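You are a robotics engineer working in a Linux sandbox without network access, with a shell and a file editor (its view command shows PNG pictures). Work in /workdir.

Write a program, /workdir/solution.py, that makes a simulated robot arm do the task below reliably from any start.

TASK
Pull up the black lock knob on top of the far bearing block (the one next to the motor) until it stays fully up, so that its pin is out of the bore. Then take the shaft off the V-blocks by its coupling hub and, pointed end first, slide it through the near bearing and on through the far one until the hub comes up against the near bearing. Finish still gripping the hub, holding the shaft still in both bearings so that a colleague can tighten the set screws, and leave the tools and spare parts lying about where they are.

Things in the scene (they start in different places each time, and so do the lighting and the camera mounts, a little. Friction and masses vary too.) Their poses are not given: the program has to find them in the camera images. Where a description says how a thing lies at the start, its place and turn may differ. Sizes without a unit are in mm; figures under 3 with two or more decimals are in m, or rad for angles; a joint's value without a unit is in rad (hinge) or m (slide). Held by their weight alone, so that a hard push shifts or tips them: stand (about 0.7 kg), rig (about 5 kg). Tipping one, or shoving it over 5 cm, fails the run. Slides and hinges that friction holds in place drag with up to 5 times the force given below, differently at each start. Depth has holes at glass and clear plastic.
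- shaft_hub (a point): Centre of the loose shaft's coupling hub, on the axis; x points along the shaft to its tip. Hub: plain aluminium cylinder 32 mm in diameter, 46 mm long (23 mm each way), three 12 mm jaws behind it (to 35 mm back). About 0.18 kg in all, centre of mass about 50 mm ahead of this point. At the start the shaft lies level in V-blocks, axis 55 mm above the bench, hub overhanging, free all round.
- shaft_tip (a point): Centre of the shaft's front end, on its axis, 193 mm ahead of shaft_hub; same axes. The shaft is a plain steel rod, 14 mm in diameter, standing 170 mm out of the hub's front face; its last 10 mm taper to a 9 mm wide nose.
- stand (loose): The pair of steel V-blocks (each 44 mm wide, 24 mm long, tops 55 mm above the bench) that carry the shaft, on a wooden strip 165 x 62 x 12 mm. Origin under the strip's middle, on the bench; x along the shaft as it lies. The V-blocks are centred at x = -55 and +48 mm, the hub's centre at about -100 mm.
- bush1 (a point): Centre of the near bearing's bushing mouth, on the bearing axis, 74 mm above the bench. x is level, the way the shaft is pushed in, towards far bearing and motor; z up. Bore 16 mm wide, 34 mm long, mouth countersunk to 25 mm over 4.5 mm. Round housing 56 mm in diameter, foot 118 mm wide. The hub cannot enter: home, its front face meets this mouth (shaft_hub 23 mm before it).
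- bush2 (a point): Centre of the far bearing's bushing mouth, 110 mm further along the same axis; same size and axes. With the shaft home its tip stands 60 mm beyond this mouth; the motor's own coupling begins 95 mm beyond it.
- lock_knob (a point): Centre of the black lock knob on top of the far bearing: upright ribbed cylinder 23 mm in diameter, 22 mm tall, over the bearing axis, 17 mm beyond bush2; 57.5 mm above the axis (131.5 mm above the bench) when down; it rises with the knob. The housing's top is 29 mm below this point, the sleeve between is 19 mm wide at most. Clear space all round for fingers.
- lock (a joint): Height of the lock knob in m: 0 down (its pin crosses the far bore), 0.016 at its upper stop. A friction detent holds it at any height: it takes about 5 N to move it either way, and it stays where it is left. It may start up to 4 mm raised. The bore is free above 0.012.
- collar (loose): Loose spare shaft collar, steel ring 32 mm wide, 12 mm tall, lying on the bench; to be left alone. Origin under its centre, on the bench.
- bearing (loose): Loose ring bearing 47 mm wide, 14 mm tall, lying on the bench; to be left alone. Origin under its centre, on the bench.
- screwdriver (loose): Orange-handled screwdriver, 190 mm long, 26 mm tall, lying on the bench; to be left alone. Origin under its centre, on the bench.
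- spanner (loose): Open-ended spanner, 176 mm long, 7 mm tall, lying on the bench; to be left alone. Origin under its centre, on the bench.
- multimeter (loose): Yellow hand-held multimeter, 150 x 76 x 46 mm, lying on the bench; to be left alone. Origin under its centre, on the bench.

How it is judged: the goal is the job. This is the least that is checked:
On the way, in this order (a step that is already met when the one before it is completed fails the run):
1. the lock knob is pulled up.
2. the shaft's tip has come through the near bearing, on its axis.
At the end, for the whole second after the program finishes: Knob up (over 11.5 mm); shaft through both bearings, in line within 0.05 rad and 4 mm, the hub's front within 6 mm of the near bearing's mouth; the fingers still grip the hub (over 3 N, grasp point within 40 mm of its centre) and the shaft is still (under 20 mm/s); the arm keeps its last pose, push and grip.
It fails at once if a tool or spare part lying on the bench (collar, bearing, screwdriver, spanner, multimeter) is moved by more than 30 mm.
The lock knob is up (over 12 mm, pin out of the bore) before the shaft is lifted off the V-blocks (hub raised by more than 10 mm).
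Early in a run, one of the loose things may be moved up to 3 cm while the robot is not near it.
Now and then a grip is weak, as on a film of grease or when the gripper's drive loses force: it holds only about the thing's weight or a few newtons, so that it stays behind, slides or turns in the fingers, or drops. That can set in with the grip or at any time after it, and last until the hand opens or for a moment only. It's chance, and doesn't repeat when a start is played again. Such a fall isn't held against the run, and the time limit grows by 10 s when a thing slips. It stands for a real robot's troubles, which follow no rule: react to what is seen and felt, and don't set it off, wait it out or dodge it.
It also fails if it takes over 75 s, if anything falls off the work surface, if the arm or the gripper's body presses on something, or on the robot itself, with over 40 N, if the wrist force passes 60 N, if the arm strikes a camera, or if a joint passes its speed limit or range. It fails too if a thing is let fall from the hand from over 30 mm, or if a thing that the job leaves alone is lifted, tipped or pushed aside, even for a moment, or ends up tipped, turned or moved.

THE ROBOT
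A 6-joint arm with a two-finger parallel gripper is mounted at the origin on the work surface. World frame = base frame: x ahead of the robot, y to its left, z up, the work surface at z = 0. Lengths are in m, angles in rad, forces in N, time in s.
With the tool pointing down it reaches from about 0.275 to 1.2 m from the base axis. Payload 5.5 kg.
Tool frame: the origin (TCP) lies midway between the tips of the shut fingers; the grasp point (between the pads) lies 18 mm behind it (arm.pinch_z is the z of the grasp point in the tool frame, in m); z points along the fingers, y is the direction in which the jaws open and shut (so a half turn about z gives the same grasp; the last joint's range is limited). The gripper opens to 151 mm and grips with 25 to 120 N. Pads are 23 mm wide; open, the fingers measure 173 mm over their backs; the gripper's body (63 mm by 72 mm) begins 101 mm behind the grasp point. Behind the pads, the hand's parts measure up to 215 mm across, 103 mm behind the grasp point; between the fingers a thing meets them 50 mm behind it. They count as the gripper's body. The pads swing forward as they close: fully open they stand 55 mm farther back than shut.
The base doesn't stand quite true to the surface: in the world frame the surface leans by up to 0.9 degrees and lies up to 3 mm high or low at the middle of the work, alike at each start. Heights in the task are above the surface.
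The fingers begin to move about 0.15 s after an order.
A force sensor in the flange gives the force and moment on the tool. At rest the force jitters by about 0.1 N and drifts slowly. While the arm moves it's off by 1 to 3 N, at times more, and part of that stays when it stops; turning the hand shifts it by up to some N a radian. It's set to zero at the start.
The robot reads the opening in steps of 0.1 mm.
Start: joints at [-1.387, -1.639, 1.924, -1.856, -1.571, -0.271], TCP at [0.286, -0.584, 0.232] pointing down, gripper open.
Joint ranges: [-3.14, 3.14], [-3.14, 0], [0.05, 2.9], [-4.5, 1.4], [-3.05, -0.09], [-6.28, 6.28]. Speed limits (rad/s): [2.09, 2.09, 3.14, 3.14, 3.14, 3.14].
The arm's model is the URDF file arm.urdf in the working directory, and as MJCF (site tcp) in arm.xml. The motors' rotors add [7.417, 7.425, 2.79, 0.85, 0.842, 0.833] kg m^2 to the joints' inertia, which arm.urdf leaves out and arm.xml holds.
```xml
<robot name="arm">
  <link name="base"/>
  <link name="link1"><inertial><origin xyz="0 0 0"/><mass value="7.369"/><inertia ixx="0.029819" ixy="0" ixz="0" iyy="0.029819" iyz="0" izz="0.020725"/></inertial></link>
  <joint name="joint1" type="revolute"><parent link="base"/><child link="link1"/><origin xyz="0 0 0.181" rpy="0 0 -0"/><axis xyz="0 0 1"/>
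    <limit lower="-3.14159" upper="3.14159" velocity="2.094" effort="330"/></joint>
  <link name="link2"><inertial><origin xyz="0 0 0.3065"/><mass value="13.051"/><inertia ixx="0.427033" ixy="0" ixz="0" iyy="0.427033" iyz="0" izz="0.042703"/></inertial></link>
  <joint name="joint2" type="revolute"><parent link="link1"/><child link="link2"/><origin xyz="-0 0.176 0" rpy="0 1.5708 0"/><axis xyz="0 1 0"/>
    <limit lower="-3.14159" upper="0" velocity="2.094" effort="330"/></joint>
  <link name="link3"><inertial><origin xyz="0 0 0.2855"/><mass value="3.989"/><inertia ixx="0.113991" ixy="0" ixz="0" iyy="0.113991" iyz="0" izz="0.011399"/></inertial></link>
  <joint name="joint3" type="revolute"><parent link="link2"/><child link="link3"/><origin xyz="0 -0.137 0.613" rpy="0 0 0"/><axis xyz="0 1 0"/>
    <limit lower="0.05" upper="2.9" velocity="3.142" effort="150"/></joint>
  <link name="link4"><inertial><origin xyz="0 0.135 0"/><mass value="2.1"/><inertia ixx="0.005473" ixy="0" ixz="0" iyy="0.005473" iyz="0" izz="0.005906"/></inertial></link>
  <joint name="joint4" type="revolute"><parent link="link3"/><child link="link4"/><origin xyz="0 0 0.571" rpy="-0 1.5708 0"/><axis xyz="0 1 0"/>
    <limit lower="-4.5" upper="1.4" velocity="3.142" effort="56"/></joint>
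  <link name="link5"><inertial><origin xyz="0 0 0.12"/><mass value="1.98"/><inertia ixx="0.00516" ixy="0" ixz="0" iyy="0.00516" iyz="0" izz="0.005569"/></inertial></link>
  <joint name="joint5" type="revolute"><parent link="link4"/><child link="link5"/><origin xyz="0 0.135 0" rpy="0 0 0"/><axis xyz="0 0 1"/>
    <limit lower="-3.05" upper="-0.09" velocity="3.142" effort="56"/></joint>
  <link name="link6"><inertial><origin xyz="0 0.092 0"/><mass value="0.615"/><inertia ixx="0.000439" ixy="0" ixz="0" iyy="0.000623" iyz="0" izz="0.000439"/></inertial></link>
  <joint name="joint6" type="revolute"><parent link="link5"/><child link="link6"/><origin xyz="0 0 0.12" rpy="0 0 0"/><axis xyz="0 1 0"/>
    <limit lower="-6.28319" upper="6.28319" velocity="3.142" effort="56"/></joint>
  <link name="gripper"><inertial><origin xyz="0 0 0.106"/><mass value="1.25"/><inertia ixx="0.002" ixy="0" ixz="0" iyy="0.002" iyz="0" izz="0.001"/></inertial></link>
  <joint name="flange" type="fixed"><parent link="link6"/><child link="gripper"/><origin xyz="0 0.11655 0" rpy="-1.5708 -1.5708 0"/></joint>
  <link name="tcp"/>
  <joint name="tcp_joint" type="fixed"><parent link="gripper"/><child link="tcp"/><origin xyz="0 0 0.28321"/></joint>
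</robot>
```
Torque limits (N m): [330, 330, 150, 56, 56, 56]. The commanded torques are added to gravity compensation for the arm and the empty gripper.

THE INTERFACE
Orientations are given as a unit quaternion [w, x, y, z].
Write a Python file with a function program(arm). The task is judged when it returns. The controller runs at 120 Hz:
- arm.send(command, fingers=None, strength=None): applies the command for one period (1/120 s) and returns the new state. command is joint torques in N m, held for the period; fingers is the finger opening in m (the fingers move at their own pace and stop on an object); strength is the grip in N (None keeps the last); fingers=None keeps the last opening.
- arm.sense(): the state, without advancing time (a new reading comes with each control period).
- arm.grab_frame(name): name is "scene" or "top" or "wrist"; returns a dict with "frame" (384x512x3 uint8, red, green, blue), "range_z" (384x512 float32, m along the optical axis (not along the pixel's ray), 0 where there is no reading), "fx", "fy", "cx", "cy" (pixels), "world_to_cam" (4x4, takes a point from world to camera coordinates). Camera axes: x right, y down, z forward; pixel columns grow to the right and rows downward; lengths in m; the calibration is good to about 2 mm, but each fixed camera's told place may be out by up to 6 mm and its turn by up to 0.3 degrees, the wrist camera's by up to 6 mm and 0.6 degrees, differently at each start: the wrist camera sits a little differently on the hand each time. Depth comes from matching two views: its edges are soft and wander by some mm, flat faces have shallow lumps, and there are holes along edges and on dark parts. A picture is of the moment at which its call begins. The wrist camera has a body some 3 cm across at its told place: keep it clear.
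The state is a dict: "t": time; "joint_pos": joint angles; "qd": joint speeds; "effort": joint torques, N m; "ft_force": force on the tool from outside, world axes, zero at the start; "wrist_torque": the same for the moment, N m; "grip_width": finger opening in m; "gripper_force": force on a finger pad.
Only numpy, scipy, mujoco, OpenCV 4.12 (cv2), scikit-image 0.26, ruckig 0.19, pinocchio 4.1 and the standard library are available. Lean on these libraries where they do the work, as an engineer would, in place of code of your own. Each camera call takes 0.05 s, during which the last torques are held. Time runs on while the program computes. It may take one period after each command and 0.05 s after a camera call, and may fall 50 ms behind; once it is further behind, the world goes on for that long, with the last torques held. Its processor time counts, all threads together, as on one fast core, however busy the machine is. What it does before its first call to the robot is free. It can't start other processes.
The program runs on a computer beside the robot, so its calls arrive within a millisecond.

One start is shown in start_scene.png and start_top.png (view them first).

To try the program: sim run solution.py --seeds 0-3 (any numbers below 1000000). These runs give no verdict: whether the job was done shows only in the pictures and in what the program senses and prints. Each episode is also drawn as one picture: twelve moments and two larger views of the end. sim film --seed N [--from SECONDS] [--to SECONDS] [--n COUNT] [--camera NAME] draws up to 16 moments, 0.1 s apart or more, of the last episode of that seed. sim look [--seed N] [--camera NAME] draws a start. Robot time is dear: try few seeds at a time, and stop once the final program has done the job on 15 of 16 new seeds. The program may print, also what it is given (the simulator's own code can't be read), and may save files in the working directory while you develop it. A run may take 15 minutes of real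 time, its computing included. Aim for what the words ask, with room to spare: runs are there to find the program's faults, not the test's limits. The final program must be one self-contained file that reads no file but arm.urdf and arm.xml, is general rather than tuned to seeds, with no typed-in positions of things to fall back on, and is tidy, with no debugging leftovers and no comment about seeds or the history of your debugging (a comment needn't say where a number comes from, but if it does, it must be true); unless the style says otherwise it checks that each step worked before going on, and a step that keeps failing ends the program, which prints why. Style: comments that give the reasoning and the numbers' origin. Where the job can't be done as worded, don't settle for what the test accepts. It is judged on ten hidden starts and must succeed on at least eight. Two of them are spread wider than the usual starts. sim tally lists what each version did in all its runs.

```bash
cd /workdir; ls -la; cat arm.xml; sim --help; nproc
```

View /workdir/start_scene.png

View /workdir/start_top.png

```text
total 508
drwxr-xr-x  3 agent agent   4096 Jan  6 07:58 .
drwxr-xr-x 23 root  root    4096 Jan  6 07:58 ..
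-rw-r--r--  1 agent agent   2863 Jan  1  1970 arm.urdf
-rw-r--r--  1 agent agent   1917 Jan  1  1970 arm.xml
drwxr-xr-x  2 agent agent   4096 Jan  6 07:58 pics
-rw-r--r--  1 agent agent 256664 Jan  1  1970 start_scene.png
-rw-r--r--  1 agent agent 240654 Jan  1  1970 start_top.png
<mujoco model="arm">
  <compiler angle="radian" eulerseq="XYZ"/>
  <worldbody>
    <body name="link1" pos="0 0 0.181" euler="0 0 -0">
      <joint name="joint1" axis="0 0 1" range="-3.14159 3.14159" armature="7.42"/>
      <inertial pos="0 0 0" mass="7.369" fullinertia="0.029819 0.029819 0.020725 0 0 0"/>
      <body name="link2" pos="-0 0.176 0" euler="0 1.5708 0">
        <joint name="joint2" axis="0 1 0" range="-3.14159 0" armature="7.43"/>
        <inertial pos="0 0 0.3065" mass="13.051" fullinertia="0.427033 0.427033 0.042703 0 0 0"/>
        <body name="link3" pos="0 -0.137 0.613" euler="0 0 0">
          <joint name="joint3" axis="0 1 0" range="0.05 2.9" armature="2.79"/>
          <inertial pos="0 0 0.2855" mass="3.989" fullinertia="0.113991 0.113991 0.011399 0 0 0"/>
          <body name="link4" pos="0 0 0.571" euler="-0 1.5708 0">
            <joint name="joint4" axis="0 1 0" range="-4.5 1.4" armature="0.85"/>
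            <inertial pos="0 0.135 0" mass="2.1" fullinertia="0.005473 0.005473 0.005906 0 0 0"/>
            <body name="link5" pos="0 0.135 0" euler="0 0 0">
              <joint name="joint5" axis="0 0 1" range="-3.05 -0.09" armature="0.842"/>
              <inertial pos="0 0 0.12" mass="1.98" fullinertia="0.00516 0.00516 0.005569 0 0 0"/>
              <body name="link6" pos="0 0 0.12" euler="0 0 0">
                <joint name="joint6" axis="0 1 0" range="-6.28319 6.28319" armature="0.833"/>
                <inertial pos="0 0.092 0" mass="0.615" fullinertia="0.000439 0.000623 0.000439 0 0 0"/>
                <body name="gripper" pos="0 0.11655 0" euler="-1.5708 -1.5708 0">
                  <inertial pos="0 0 0.106" mass="1.25" diaginertia="0.002 0.002 0.001"/>
                  <site name="tcp" pos="0 0 0.28321"/>
                </body>
              </body>
            </body>
          </body>
        </body>
      </body>
    </body>
  </worldbody>
</mujoco>usage: sim [-h] {run,look,film,tally} ...

positional arguments:
  {run,look,film,tally}

options:
  -h, --help            show this help message and exit
4
```

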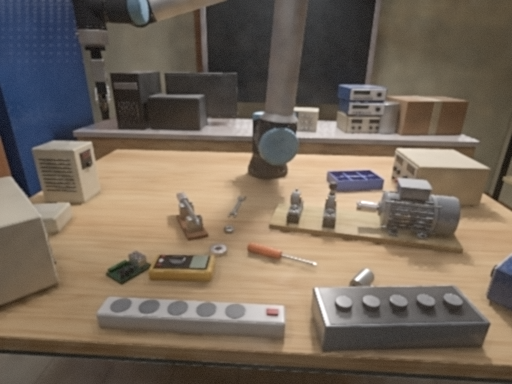

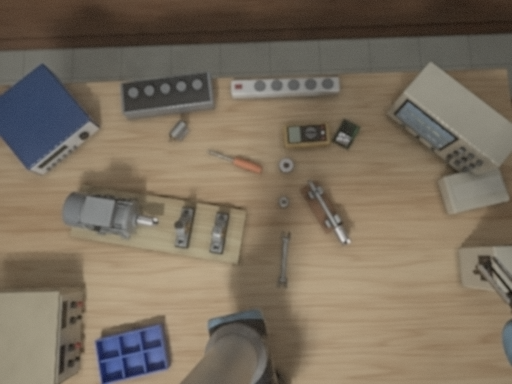

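```bash
cd /workdir; for c in run look film tally; do sim $c --help; done; ls pics; for s in 1 2 3 4 5 6; do sim look --seed $s --camera top; done; sim look --seed 1 --camera wrist; python -V; python -c "import matplotlib; print('mpl')"
```

```text
usage: sim run [-h] [--seeds SEEDS] [--film] program

positional arguments:
  program

options:
  -h, --help     show this help message and exit
  --seeds SEEDS
  --film
usage: sim look [-h] [--seed SEED] [--camera CAMERA]

options:
  -h, --help       show this help message and exit
  --seed SEED
  --camera CAMERA
usage: sim film [-h] [--seed SEED] [--from START] [--to STOP] [--n N]
                [--camera CAMERA]

options:
  -h, --help       show this help message and exit
  --seed SEED
  --from START
  --to STOP
  --n N
  --camera CAMERA
usage: sim tally [-h] [program]

positional arguments:
  program

options:
  -h, --help  show this help message and exit
picture: /workdir/pics/look_1.png
picture: /workdir/pics/look_2.png
picture: /workdir/pics/look_3.png
picture: /workdir/pics/look_4.png
picture: /workdir/pics/look_5.png
picture: /workdir/pics/look_6.png
picture: /workdir/pics/look_7.png
Python 3.13.15
Traceback (most recent call last):
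  File "<string>", line 1, in <module>
    import matplotlib; print('mpl')
    ^^^^^^^^^^^^^^^^^
ModuleNotFoundError: No module named 'matplotlib'
```

```bash
cd /workdir; python -c "
import cv2,numpy as np
I=[cv2.imread(f'pics/look_{i}.png') for i in range(1,8)]
print([i.shape for i in I])
I=[cv2.resize(i,(512,384)) for i in I]; I+= [I[0]*0]*2
cv2.imwrite('m.png',np.vstack([np.hstack(I[k:k+3]) for k in (0,3,6)]))"
```

View /workdir/m.png

```text
[(384, 512, 3), (384, 512, 3), (384, 512, 3), (384, 512, 3), (384, 512, 3), (384, 512, 3), (384, 512, 3)]
```

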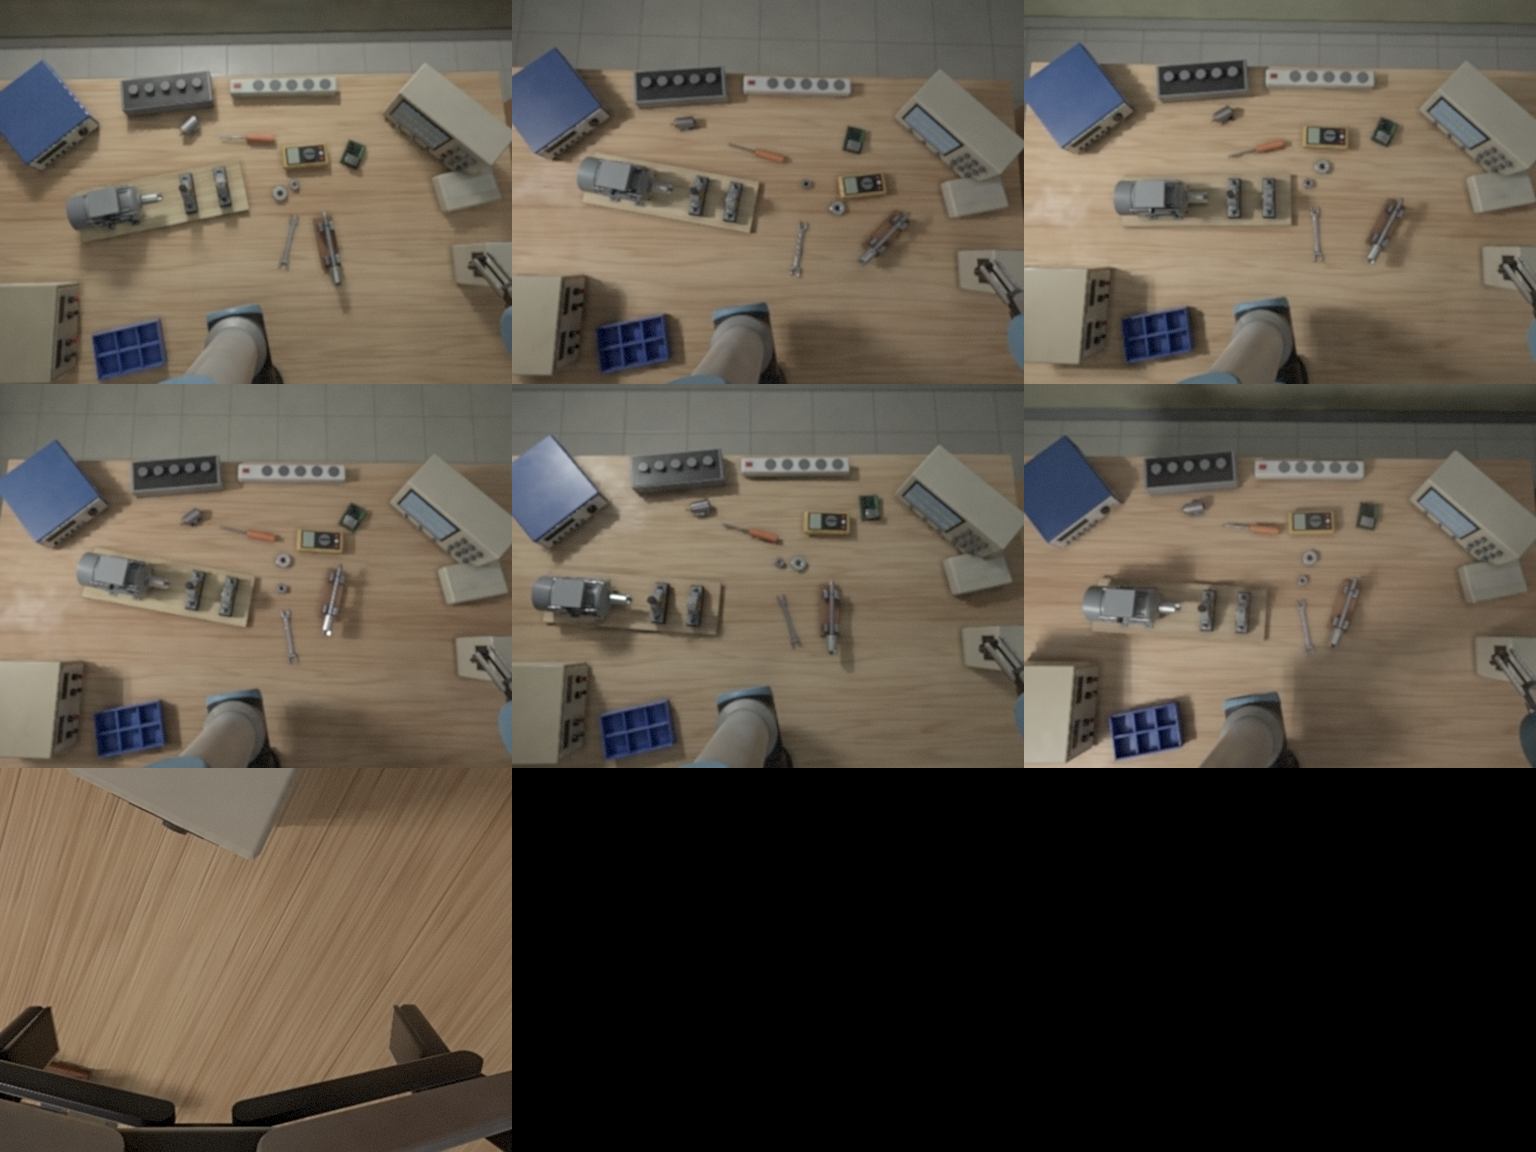

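```bash
cd /workdir; mkdir -p dev data; cat > dev/cap0.py <<'E'
import numpy as np, pickle, time, os
def program(arm):
    s=arm.sense(); print(s, arm.pinch_z, [a for a in dir(arm) if not a.startswith('_')])
    out={'s':s}
    for n in ('top','scene','wrist'):
        out[n]=arm.grab_frame(n)
    out['top2']=arm.grab_frame('top')
    for i in range(10): s=arm.send(np.zeros(6))
    print(s)
    k=len([f for f in os.listdir('data') if f.startswith('c0')])
    pickle.dump(out,open(f'data/c0_{k}_{os.getpid()}.pkl','wb'))
E
sim run dev/cap0.py --seeds 0-2; ls data
```

```text
seed 0: ran (1.58 s)
  peaks (forces smoothed over 0.04 s; joint_speed as a share of its limit): {'wrist_N': 0.53, 'joint_speed': 0.0}
  printed:
    {'t': 0.0, 'joint_pos': array([-1.38700592, -1.63832575,  1.92516047, -1.85599212, -1.5707985 ,
           -0.27101223]), 'qd': array([ 0.00180699, -0.00104477, -0.00364975, -0.00151169, -0.00300713,
           -0.00011872]), 'effort': array([ 1.43777266e-01, -4.14099249e+01, -4.69947777e+01, -4.49274085e+00,
           -2.07008498e-02,  2.76323669e-03]), 'ft_force': array([0., 0., 0.]), 'wrist_torque': array([-5.18391453e-05, -7.29393336e-04,  4.41217614e-04]), 'gripper_force': 0.0, 'grip_width': 0.150752} -0.018 ['PlanningError', 'grab_frame', 'pinch_z', 'send', 'sense']
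    {'t': 0.2833, 'joint_pos': array([-1.386999  , -1.63831208,  1.92514301, -1.85600285, -1.57078425,
           -0.27099646]), 'qd': array([-0.00132538,  0.00036247, -0.00262355, -0.00233775,  0.00347489,
           -0.00139779]), 'effort': array([ 1.38281544e-01, -4.14149976e+01, -4.69948748e+01, -4.49074195e+00,
           -1.18766853e-02, -1.44462936e-02]), 'ft_force': array([ 0.04290016, -0.2030066 ,  0.10173379]), 'wrist_torque': array([ 0.00333657, -0.0013574 , -0.00231624]), 'gripper_force': 0.0, 'grip_width': 0.150752}
seed 1: ran (1.58 s)
  peaks (forces smoothed over 0.04 s; joint_speed as a share of its limit): {'wrist_N': 0.53, 'joint_speed': 0.0}
  printed:
    {'t': 0.0, 'joint_pos': array([-1.3870002 , -1.63832051,  1.92515249, -1.85599781, -1.57079688,
           -0.27099709]), 'qd': array([-0.00067848,  0.00070731, -0.00311964, -0.00016541,  0.00390915,
            0.00301737]), 'effort': array([ 1.45290795e-01, -4.14190772e+01, -4.69913233e+01, -4.49170434e+00,
           -1.29882442e-02,  6.47096812e-03]), 'ft_force': array([0., 0., 0.]), 'wrist_torque': array([0.00845408, 0.00563573, 0.00318559]), 'gripper_force': 0.0, 'grip_width': 0.150752} -0.018 ['PlanningError', 'grab_frame', 'pinch_z', 'send', 'sense']
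    {'t': 0.2833, 'joint_pos': array([-1.38699998, -1.63831326,  1.92514231, -1.85600521, -1.57078438,
           -0.2709871 ]), 'qd': array([-0.00182415, -0.00284223, -0.00054015,  0.00221468,  0.00297537,
           -0.00184242]), 'effort': array([ 1.35409741e-01, -4.14268175e+01, -4.69990660e+01, -4.48473624e+00,
           -1.67558787e-02, -3.38130599e-03]), 'ft_force': array([ 0.0884892 , -0.05941485,  0.05157501]), 'wrist_torque': array([-0.00812076,  0.0008241 , -0.00062866]), 'gripper_force': 0.0, 'grip_width': 0.150752}
seed 2: ran (1.58 s)
  peaks (forces smoothed over 0.04 s; joint_speed as a share of its limit): {'wrist_N': 0.53, 'joint_speed': 0.0}
  printed:
    {'t': 0.0, 'joint_pos': array([-1.3869925 , -1.63832031,  1.92515617, -1.85599265, -1.5708031 ,
           -0.2709925 ]), 'qd': array([-0.00112669, -0.00153672,  0.00223517,  0.00128097,  0.0021676 ,
           -0.00276155]), 'effort': array([ 1.43802339e-01, -4.14252295e+01, -4.69950504e+01, -4.49287998e+00,
           -2.00675414e-02, -5.05613307e-03]), 'ft_force': array([0., 0., 0.]), 'wrist_torque': array([-0.00012978,  0.00122819,  0.00092617]), 'gripper_force': 0.0, 'grip_width': 0.150752} -0.018 ['PlanningError', 'grab_frame', 'pinch_z', 'send', 'sense']
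    {'t': 0.2833, 'joint_pos': array([-1.38700505, -1.6383106 ,  1.92514797, -1.85599437, -1.57078649,
           -0.27099968]), 'qd': array([-7.43763932e-04,  1.05665790e-03, -7.48751536e-04, -7.24389604e-04,
           -2.75152391e-05, -5.16665646e-04]), 'effort': array([ 1.37854760e-01, -4.14267634e+01, -4.69930302e+01, -4.49646313e+00,
           -1.12190495e-02,  4.04479629e-03]), 'ft_force': array([-0.16951095, -0.02936103, -0.14847346]), 'wrist_torque': array([-0.00211097, -0.01022383, -0.00285144]), 'gripper_force': 0.0, 'grip_width': 0.150752}
seed 0 drawn, picture: /workdir/pics/film_3_0.png
seed 1 drawn, picture: /workdir/pics/film_3_1.png
seed 2 drawn, picture: /workdir/pics/film_3_2.png
3 run
c0_0_1302.pkl
c0_1_1304.pkl
c0_2_1303.pkl
```

```bash
cd /workdir; cat > dev/util.py <<'E'
import numpy as np, cv2, pickle, glob
np.set_printoptions(precision=4,suppress=True,linewidth=160)
def cloud(f):
    z=f['range_z']; v,u=np.indices(z.shape)
    P=np.dstack([(u-f['cx'])/f['fx']*z,(v-f['cy'])/f['fy']*z,z])
    T=np.linalg.inv(f['world_to_cam'])
    return P@T[:3,:3].T+T[:3,3], z>0
def hm(f,lo=-.01,hi=.16):
    P,ok=cloud(f)
    c=cv2.applyColorMap((np.clip((P[...,2]-lo)/(hi-lo),0,1)*255).astype(np.uint8),cv2.COLORMAP_TURBO); c[~ok]=0
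    return c
def pair(f,**k): return np.hstack([f['frame'][...,::-1],hm(f,**k)])
E
cd dev; python -c "
from util import *
F=[pickle.load(open(p,'rb')) for p in sorted(glob.glob('../data/c0*'))]
for d in F:
  for n in ('top','scene','wrist'):
    f=d[n]; print(n,f['fx'],f['fy'],f['cx'],f['cy'],list(f)); print(np.linalg.inv(f['world_to_cam']))
d=F[0]
cv2.imwrite('../m.png',cv2.resize(np.vstack([pair(d[n]) for n in ('top','scene','wrist')]),None,fx=1.4,fy=1.4,interpolation=0))
print(np.nanstd((d['top']['range_z']-d['top2']['range_z'])[(d['top']['range_z']>0)&(d['top2']['range_z']>0)]))
"
```

View /workdir/m.png

View /workdir/pics/film_3_0.png

```text
top 385.52937119503844 385.52937119503844 258.90581810652367 193.9486849901332 ['frame', 'range_z', 'fx', 'fy', 'cx', 'cy', 'world_to_cam']
[[ 0.0142 -0.9847  0.1737  0.3804]
 [-0.9992 -0.0204 -0.0343  0.0066]
 [ 0.0374 -0.1731 -0.9842  1.2524]
 [ 0.      0.      0.      1.    ]]
scene 326.7196982494934 326.7196982494934 256.91192538334616 196.24220570035465 ['frame', 'range_z', 'fx', 'fy', 'cx', 'cy', 'world_to_cam']
[[-0.0699  0.4203 -0.9047  1.4763]
 [ 0.997   0.0004 -0.0769  0.0403]
 [-0.0319 -0.9074 -0.4191  0.5025]
 [ 0.      0.      0.      1.    ]]
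wrist 423.3359913137927 423.3359913137927 259.3168614201136 184.56304227798108 ['frame', 'range_z', 'fx', 'fy', 'cx', 'cy', 'world_to_cam']
[[-0.8977 -0.4118 -0.1567  0.3163]
 [-0.4406  0.8386  0.3204 -0.6765]
 [-0.0006  0.3567 -0.9342  0.4546]
 [ 0.      0.      0.      1.    ]]
top 385.52937119503844 385.52937119503844 258.90581810652367 193.9486849901332 ['frame', 'range_z', 'fx', 'fy', 'cx', 'cy', 'world_to_cam']
[[-0.0199 -0.9838  0.1782  0.369 ]
 [-0.9998  0.0186 -0.009  -0.0104]
 [ 0.0056 -0.1783 -0.984   1.2472]
 [ 0.      0.      0.      1.    ]]
scene 326.7196982494934 326.7196982494934 256.91192538334616 196.24220570035465 ['frame', 'range_z', 'fx', 'fy', 'cx', 'cy', 'world_to_cam']
[[-0.027   0.4014 -0.9155  1.46  ]
 [ 0.9996  0.0097 -0.0252  0.0125]
 [-0.0012 -0.9159 -0.4015  0.4785]
 [ 0.      0.      0.      1.    ]]
wrist 423.3359913137927 423.3359913137927 259.3168614201136 184.56304227798108 ['frame', 'range_z', 'fx', 'fy', 'cx', 'cy', 'world_to_cam']
[[-0.8977 -0.4118 -0.1567  0.3163]
 [-0.4406  0.8386  0.3204 -0.6765]
 [-0.0006  0.3567 -0.9342  0.4546]
 [ 0.      0.      0.      1.    ]]
top 385.52937119503844 385.52937119503844 258.90581810652367 193.9486849901332 ['frame', 'range_z', 'fx', 'fy', 'cx', 'cy', 'world_to_cam']
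[[-0.0074 -0.9855  0.1697  0.3867]
 [-0.9999  0.0053 -0.0127 -0.0212]
 [ 0.0116 -0.1698 -0.9854  1.2264]
 [ 0.      0.      0.      1.    ]]
scene 326.7196982494934 326.7196982494934 256.91192538334616 196.24220570035465 ['frame', 'range_z', 'fx', 'fy', 'cx', 'cy', 'world_to_cam']
[[-0.0601  0.4271 -0.9022  1.4569]
 [ 0.9982  0.0227 -0.0558  0.0343]
 [-0.0033 -0.9039 -0.4277  0.5167]
 [ 0.      0.      0.      1.    ]]
wrist 423.3359913137927 423.3359913137927 259.3168614201136 184.56304227798108 ['frame', 'range_z', 'fx', 'fy', 'cx', 'cy', 'world_to_cam']
[[-0.8977 -0.4118 -0.1567  0.3163]
 [-0.4406  0.8386  0.3204 -0.6765]
 [-0.0006  0.3567 -0.9342  0.4546]
 [ 0.      0.      0.      1.    ]]
0.005624453
```

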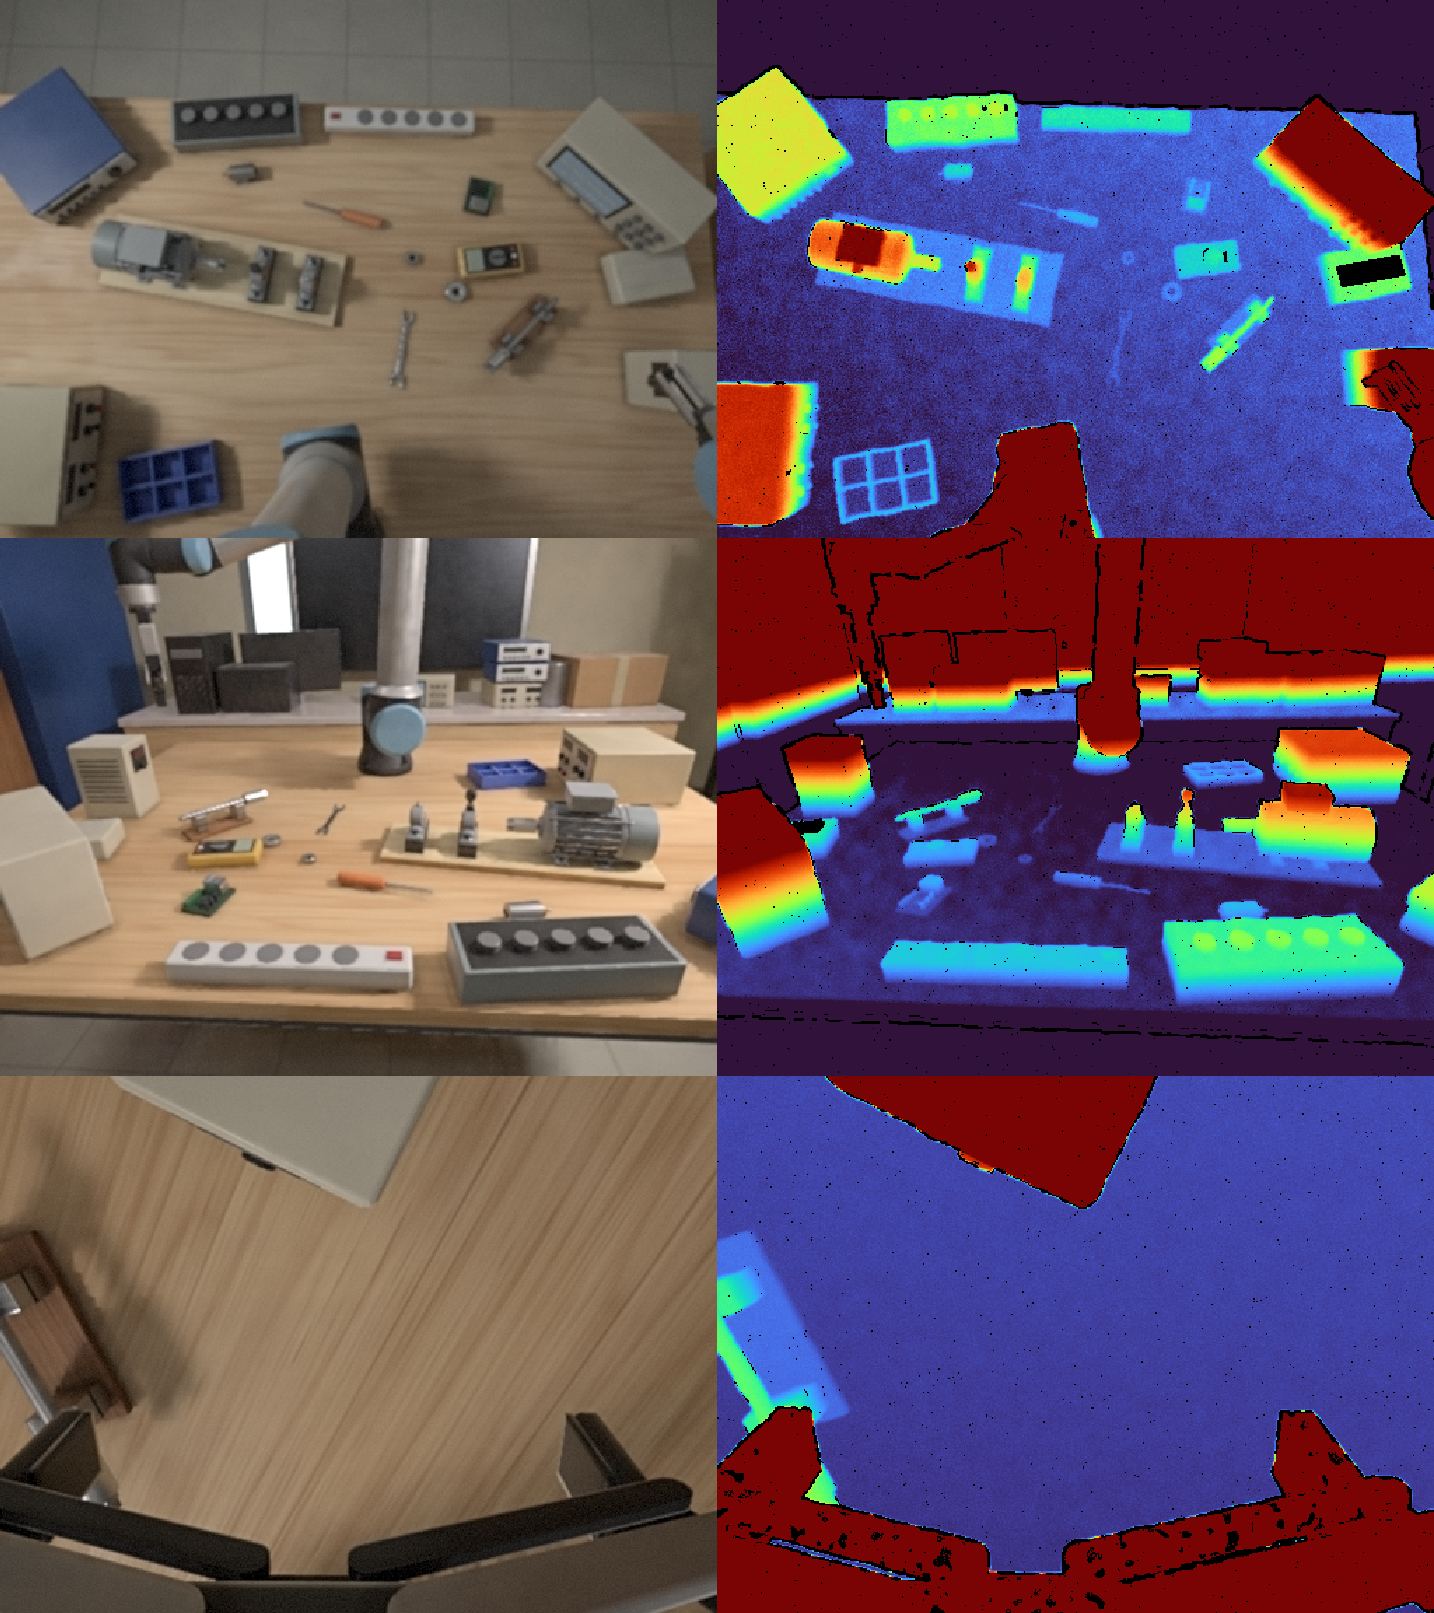

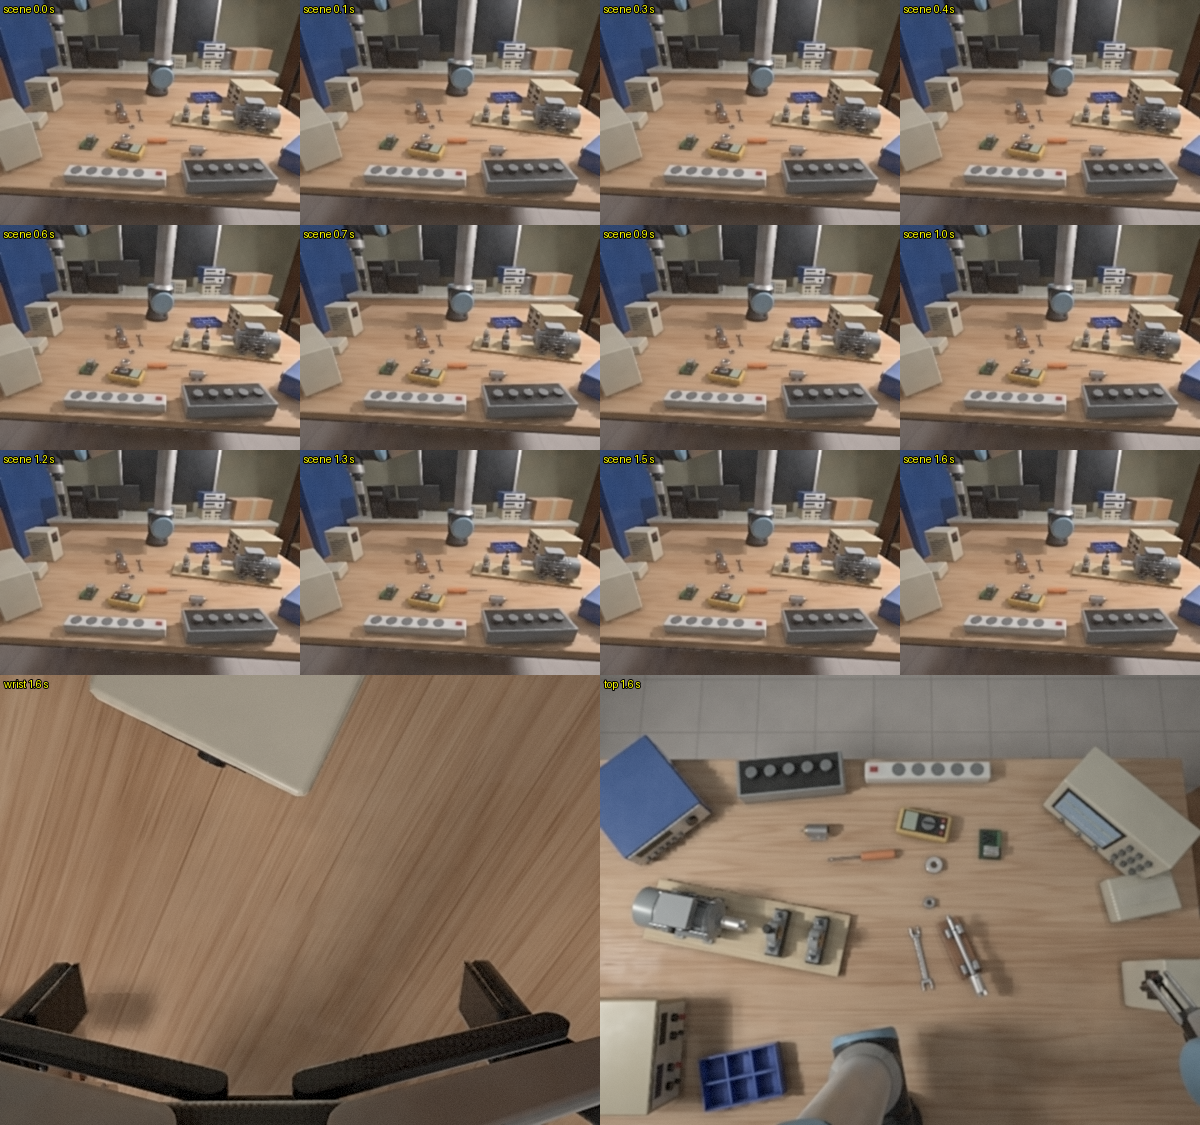

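```bash
cd /workdir/dev; cat > t1.py <<'E'
from util import *
import mujoco,time
m=mujoco.MjModel.from_xml_path('../arm.xml'); d=mujoco.MjData(m)
F=[pickle.load(open(p,'rb')) for p in sorted(glob.glob('../data/c0*'))]
d.qpos[:]=F[0]['s']['joint_pos']; mujoco.mj_forward(m,d)
T=np.eye(4);T[:3,:3]=d.site_xmat[0].reshape(3,3);T[:3,3]=d.site_xpos[0]
print(T); print(np.linalg.inv(T)@np.linalg.inv(F[0]['wrist']['world_to_cam'])); print(d.qfrc_bias)
ims=[]
for D in F:
  for n in ('top','scene','wrist'):
    P,ok=cloud(D[n]); P=P[ok]; P=P[(abs(P[:,2])<.03)&(P[:,0]>.2)&(P[:,0]<.9)&(abs(P[:,1])<.7)]
    k=np.ones(len(P),bool)
    for tol in (.01,.007,.005,.005,.005):
        A=np.c_[P[:,:2]-[.55,0],np.ones(len(P))]; c=np.linalg.lstsq(A[k],P[k,2],rcond=None)[0]; r=P[:,2]-A@c; k=abs(r)<tol
    print(n,c,r[k].std())
    if n=='top':
        P,ok=cloud(D[n]); P=P[ok]; h=P[:,2]-(P[:,:2]-[.55,0])@c[:2]-c[2]
        H=np.full((230,400),-1.,np.float32); i=((P[:,0]-.2)/.0035).astype(int); j=((P[:,1]+.7)/.0035).astype(int)
        k=(i>=0)&(i<230)&(j>=0)&(j<400); np.maximum.at(H,(i[k],j[k]),h[k])
        c=cv2.applyColorMap((np.clip((H+.01)/.17,0,1)*255).astype(np.uint8),cv2.COLORMAP_TURBO); c[H<-.5]=0; ims.append(c[::-1,::-1])
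cv2.imwrite('../m.png',cv2.resize(np.vstack(ims),None,fx=2.5,fy=2.5,interpolation=0))
E
python t1.py
```

View /workdir/m.png

```text
[[ 0.4393 -0.8983 -0.0003  0.2854]
 [-0.8983 -0.4393  0.0016 -0.5833]
 [-0.0016 -0.0004 -1.      0.2311]
 [ 0.      0.      0.      1.    ]]
[[ 0.0014 -0.9348 -0.3552  0.0969]
 [ 1.      0.0014  0.0004  0.0131]
 [ 0.0001 -0.3552  0.9348 -0.2236]
 [ 0.      0.      0.      1.    ]]
[  0.     -40.499  -47.1771  -4.5209  -0.       0.    ]
top [ 0.0112 -0.0094  0.0022] 0.002281314183083474
scene [ 0.0084 -0.0047 -0.0085] 0.001434318732981702
wrist [ 0.0036 -0.0116 -0.0042] 0.0009024310451780447
top [ 0.0066 -0.0047 -0.0026] 0.0022900402807095955
scene [ 0.0099 -0.0068 -0.0083] 0.0013941413444465887
wrist [ 0.0095 -0.0059  0.0015] 0.0008807383414192217
top [ 0.0075 -0.0084 -0.0007] 0.002244771275464267
scene [ 0.0042 -0.0061  0.0046] 0.0014333379701921118
wrist [ 0.015  -0.0037  0.0045] 0.0008783575705394065
```

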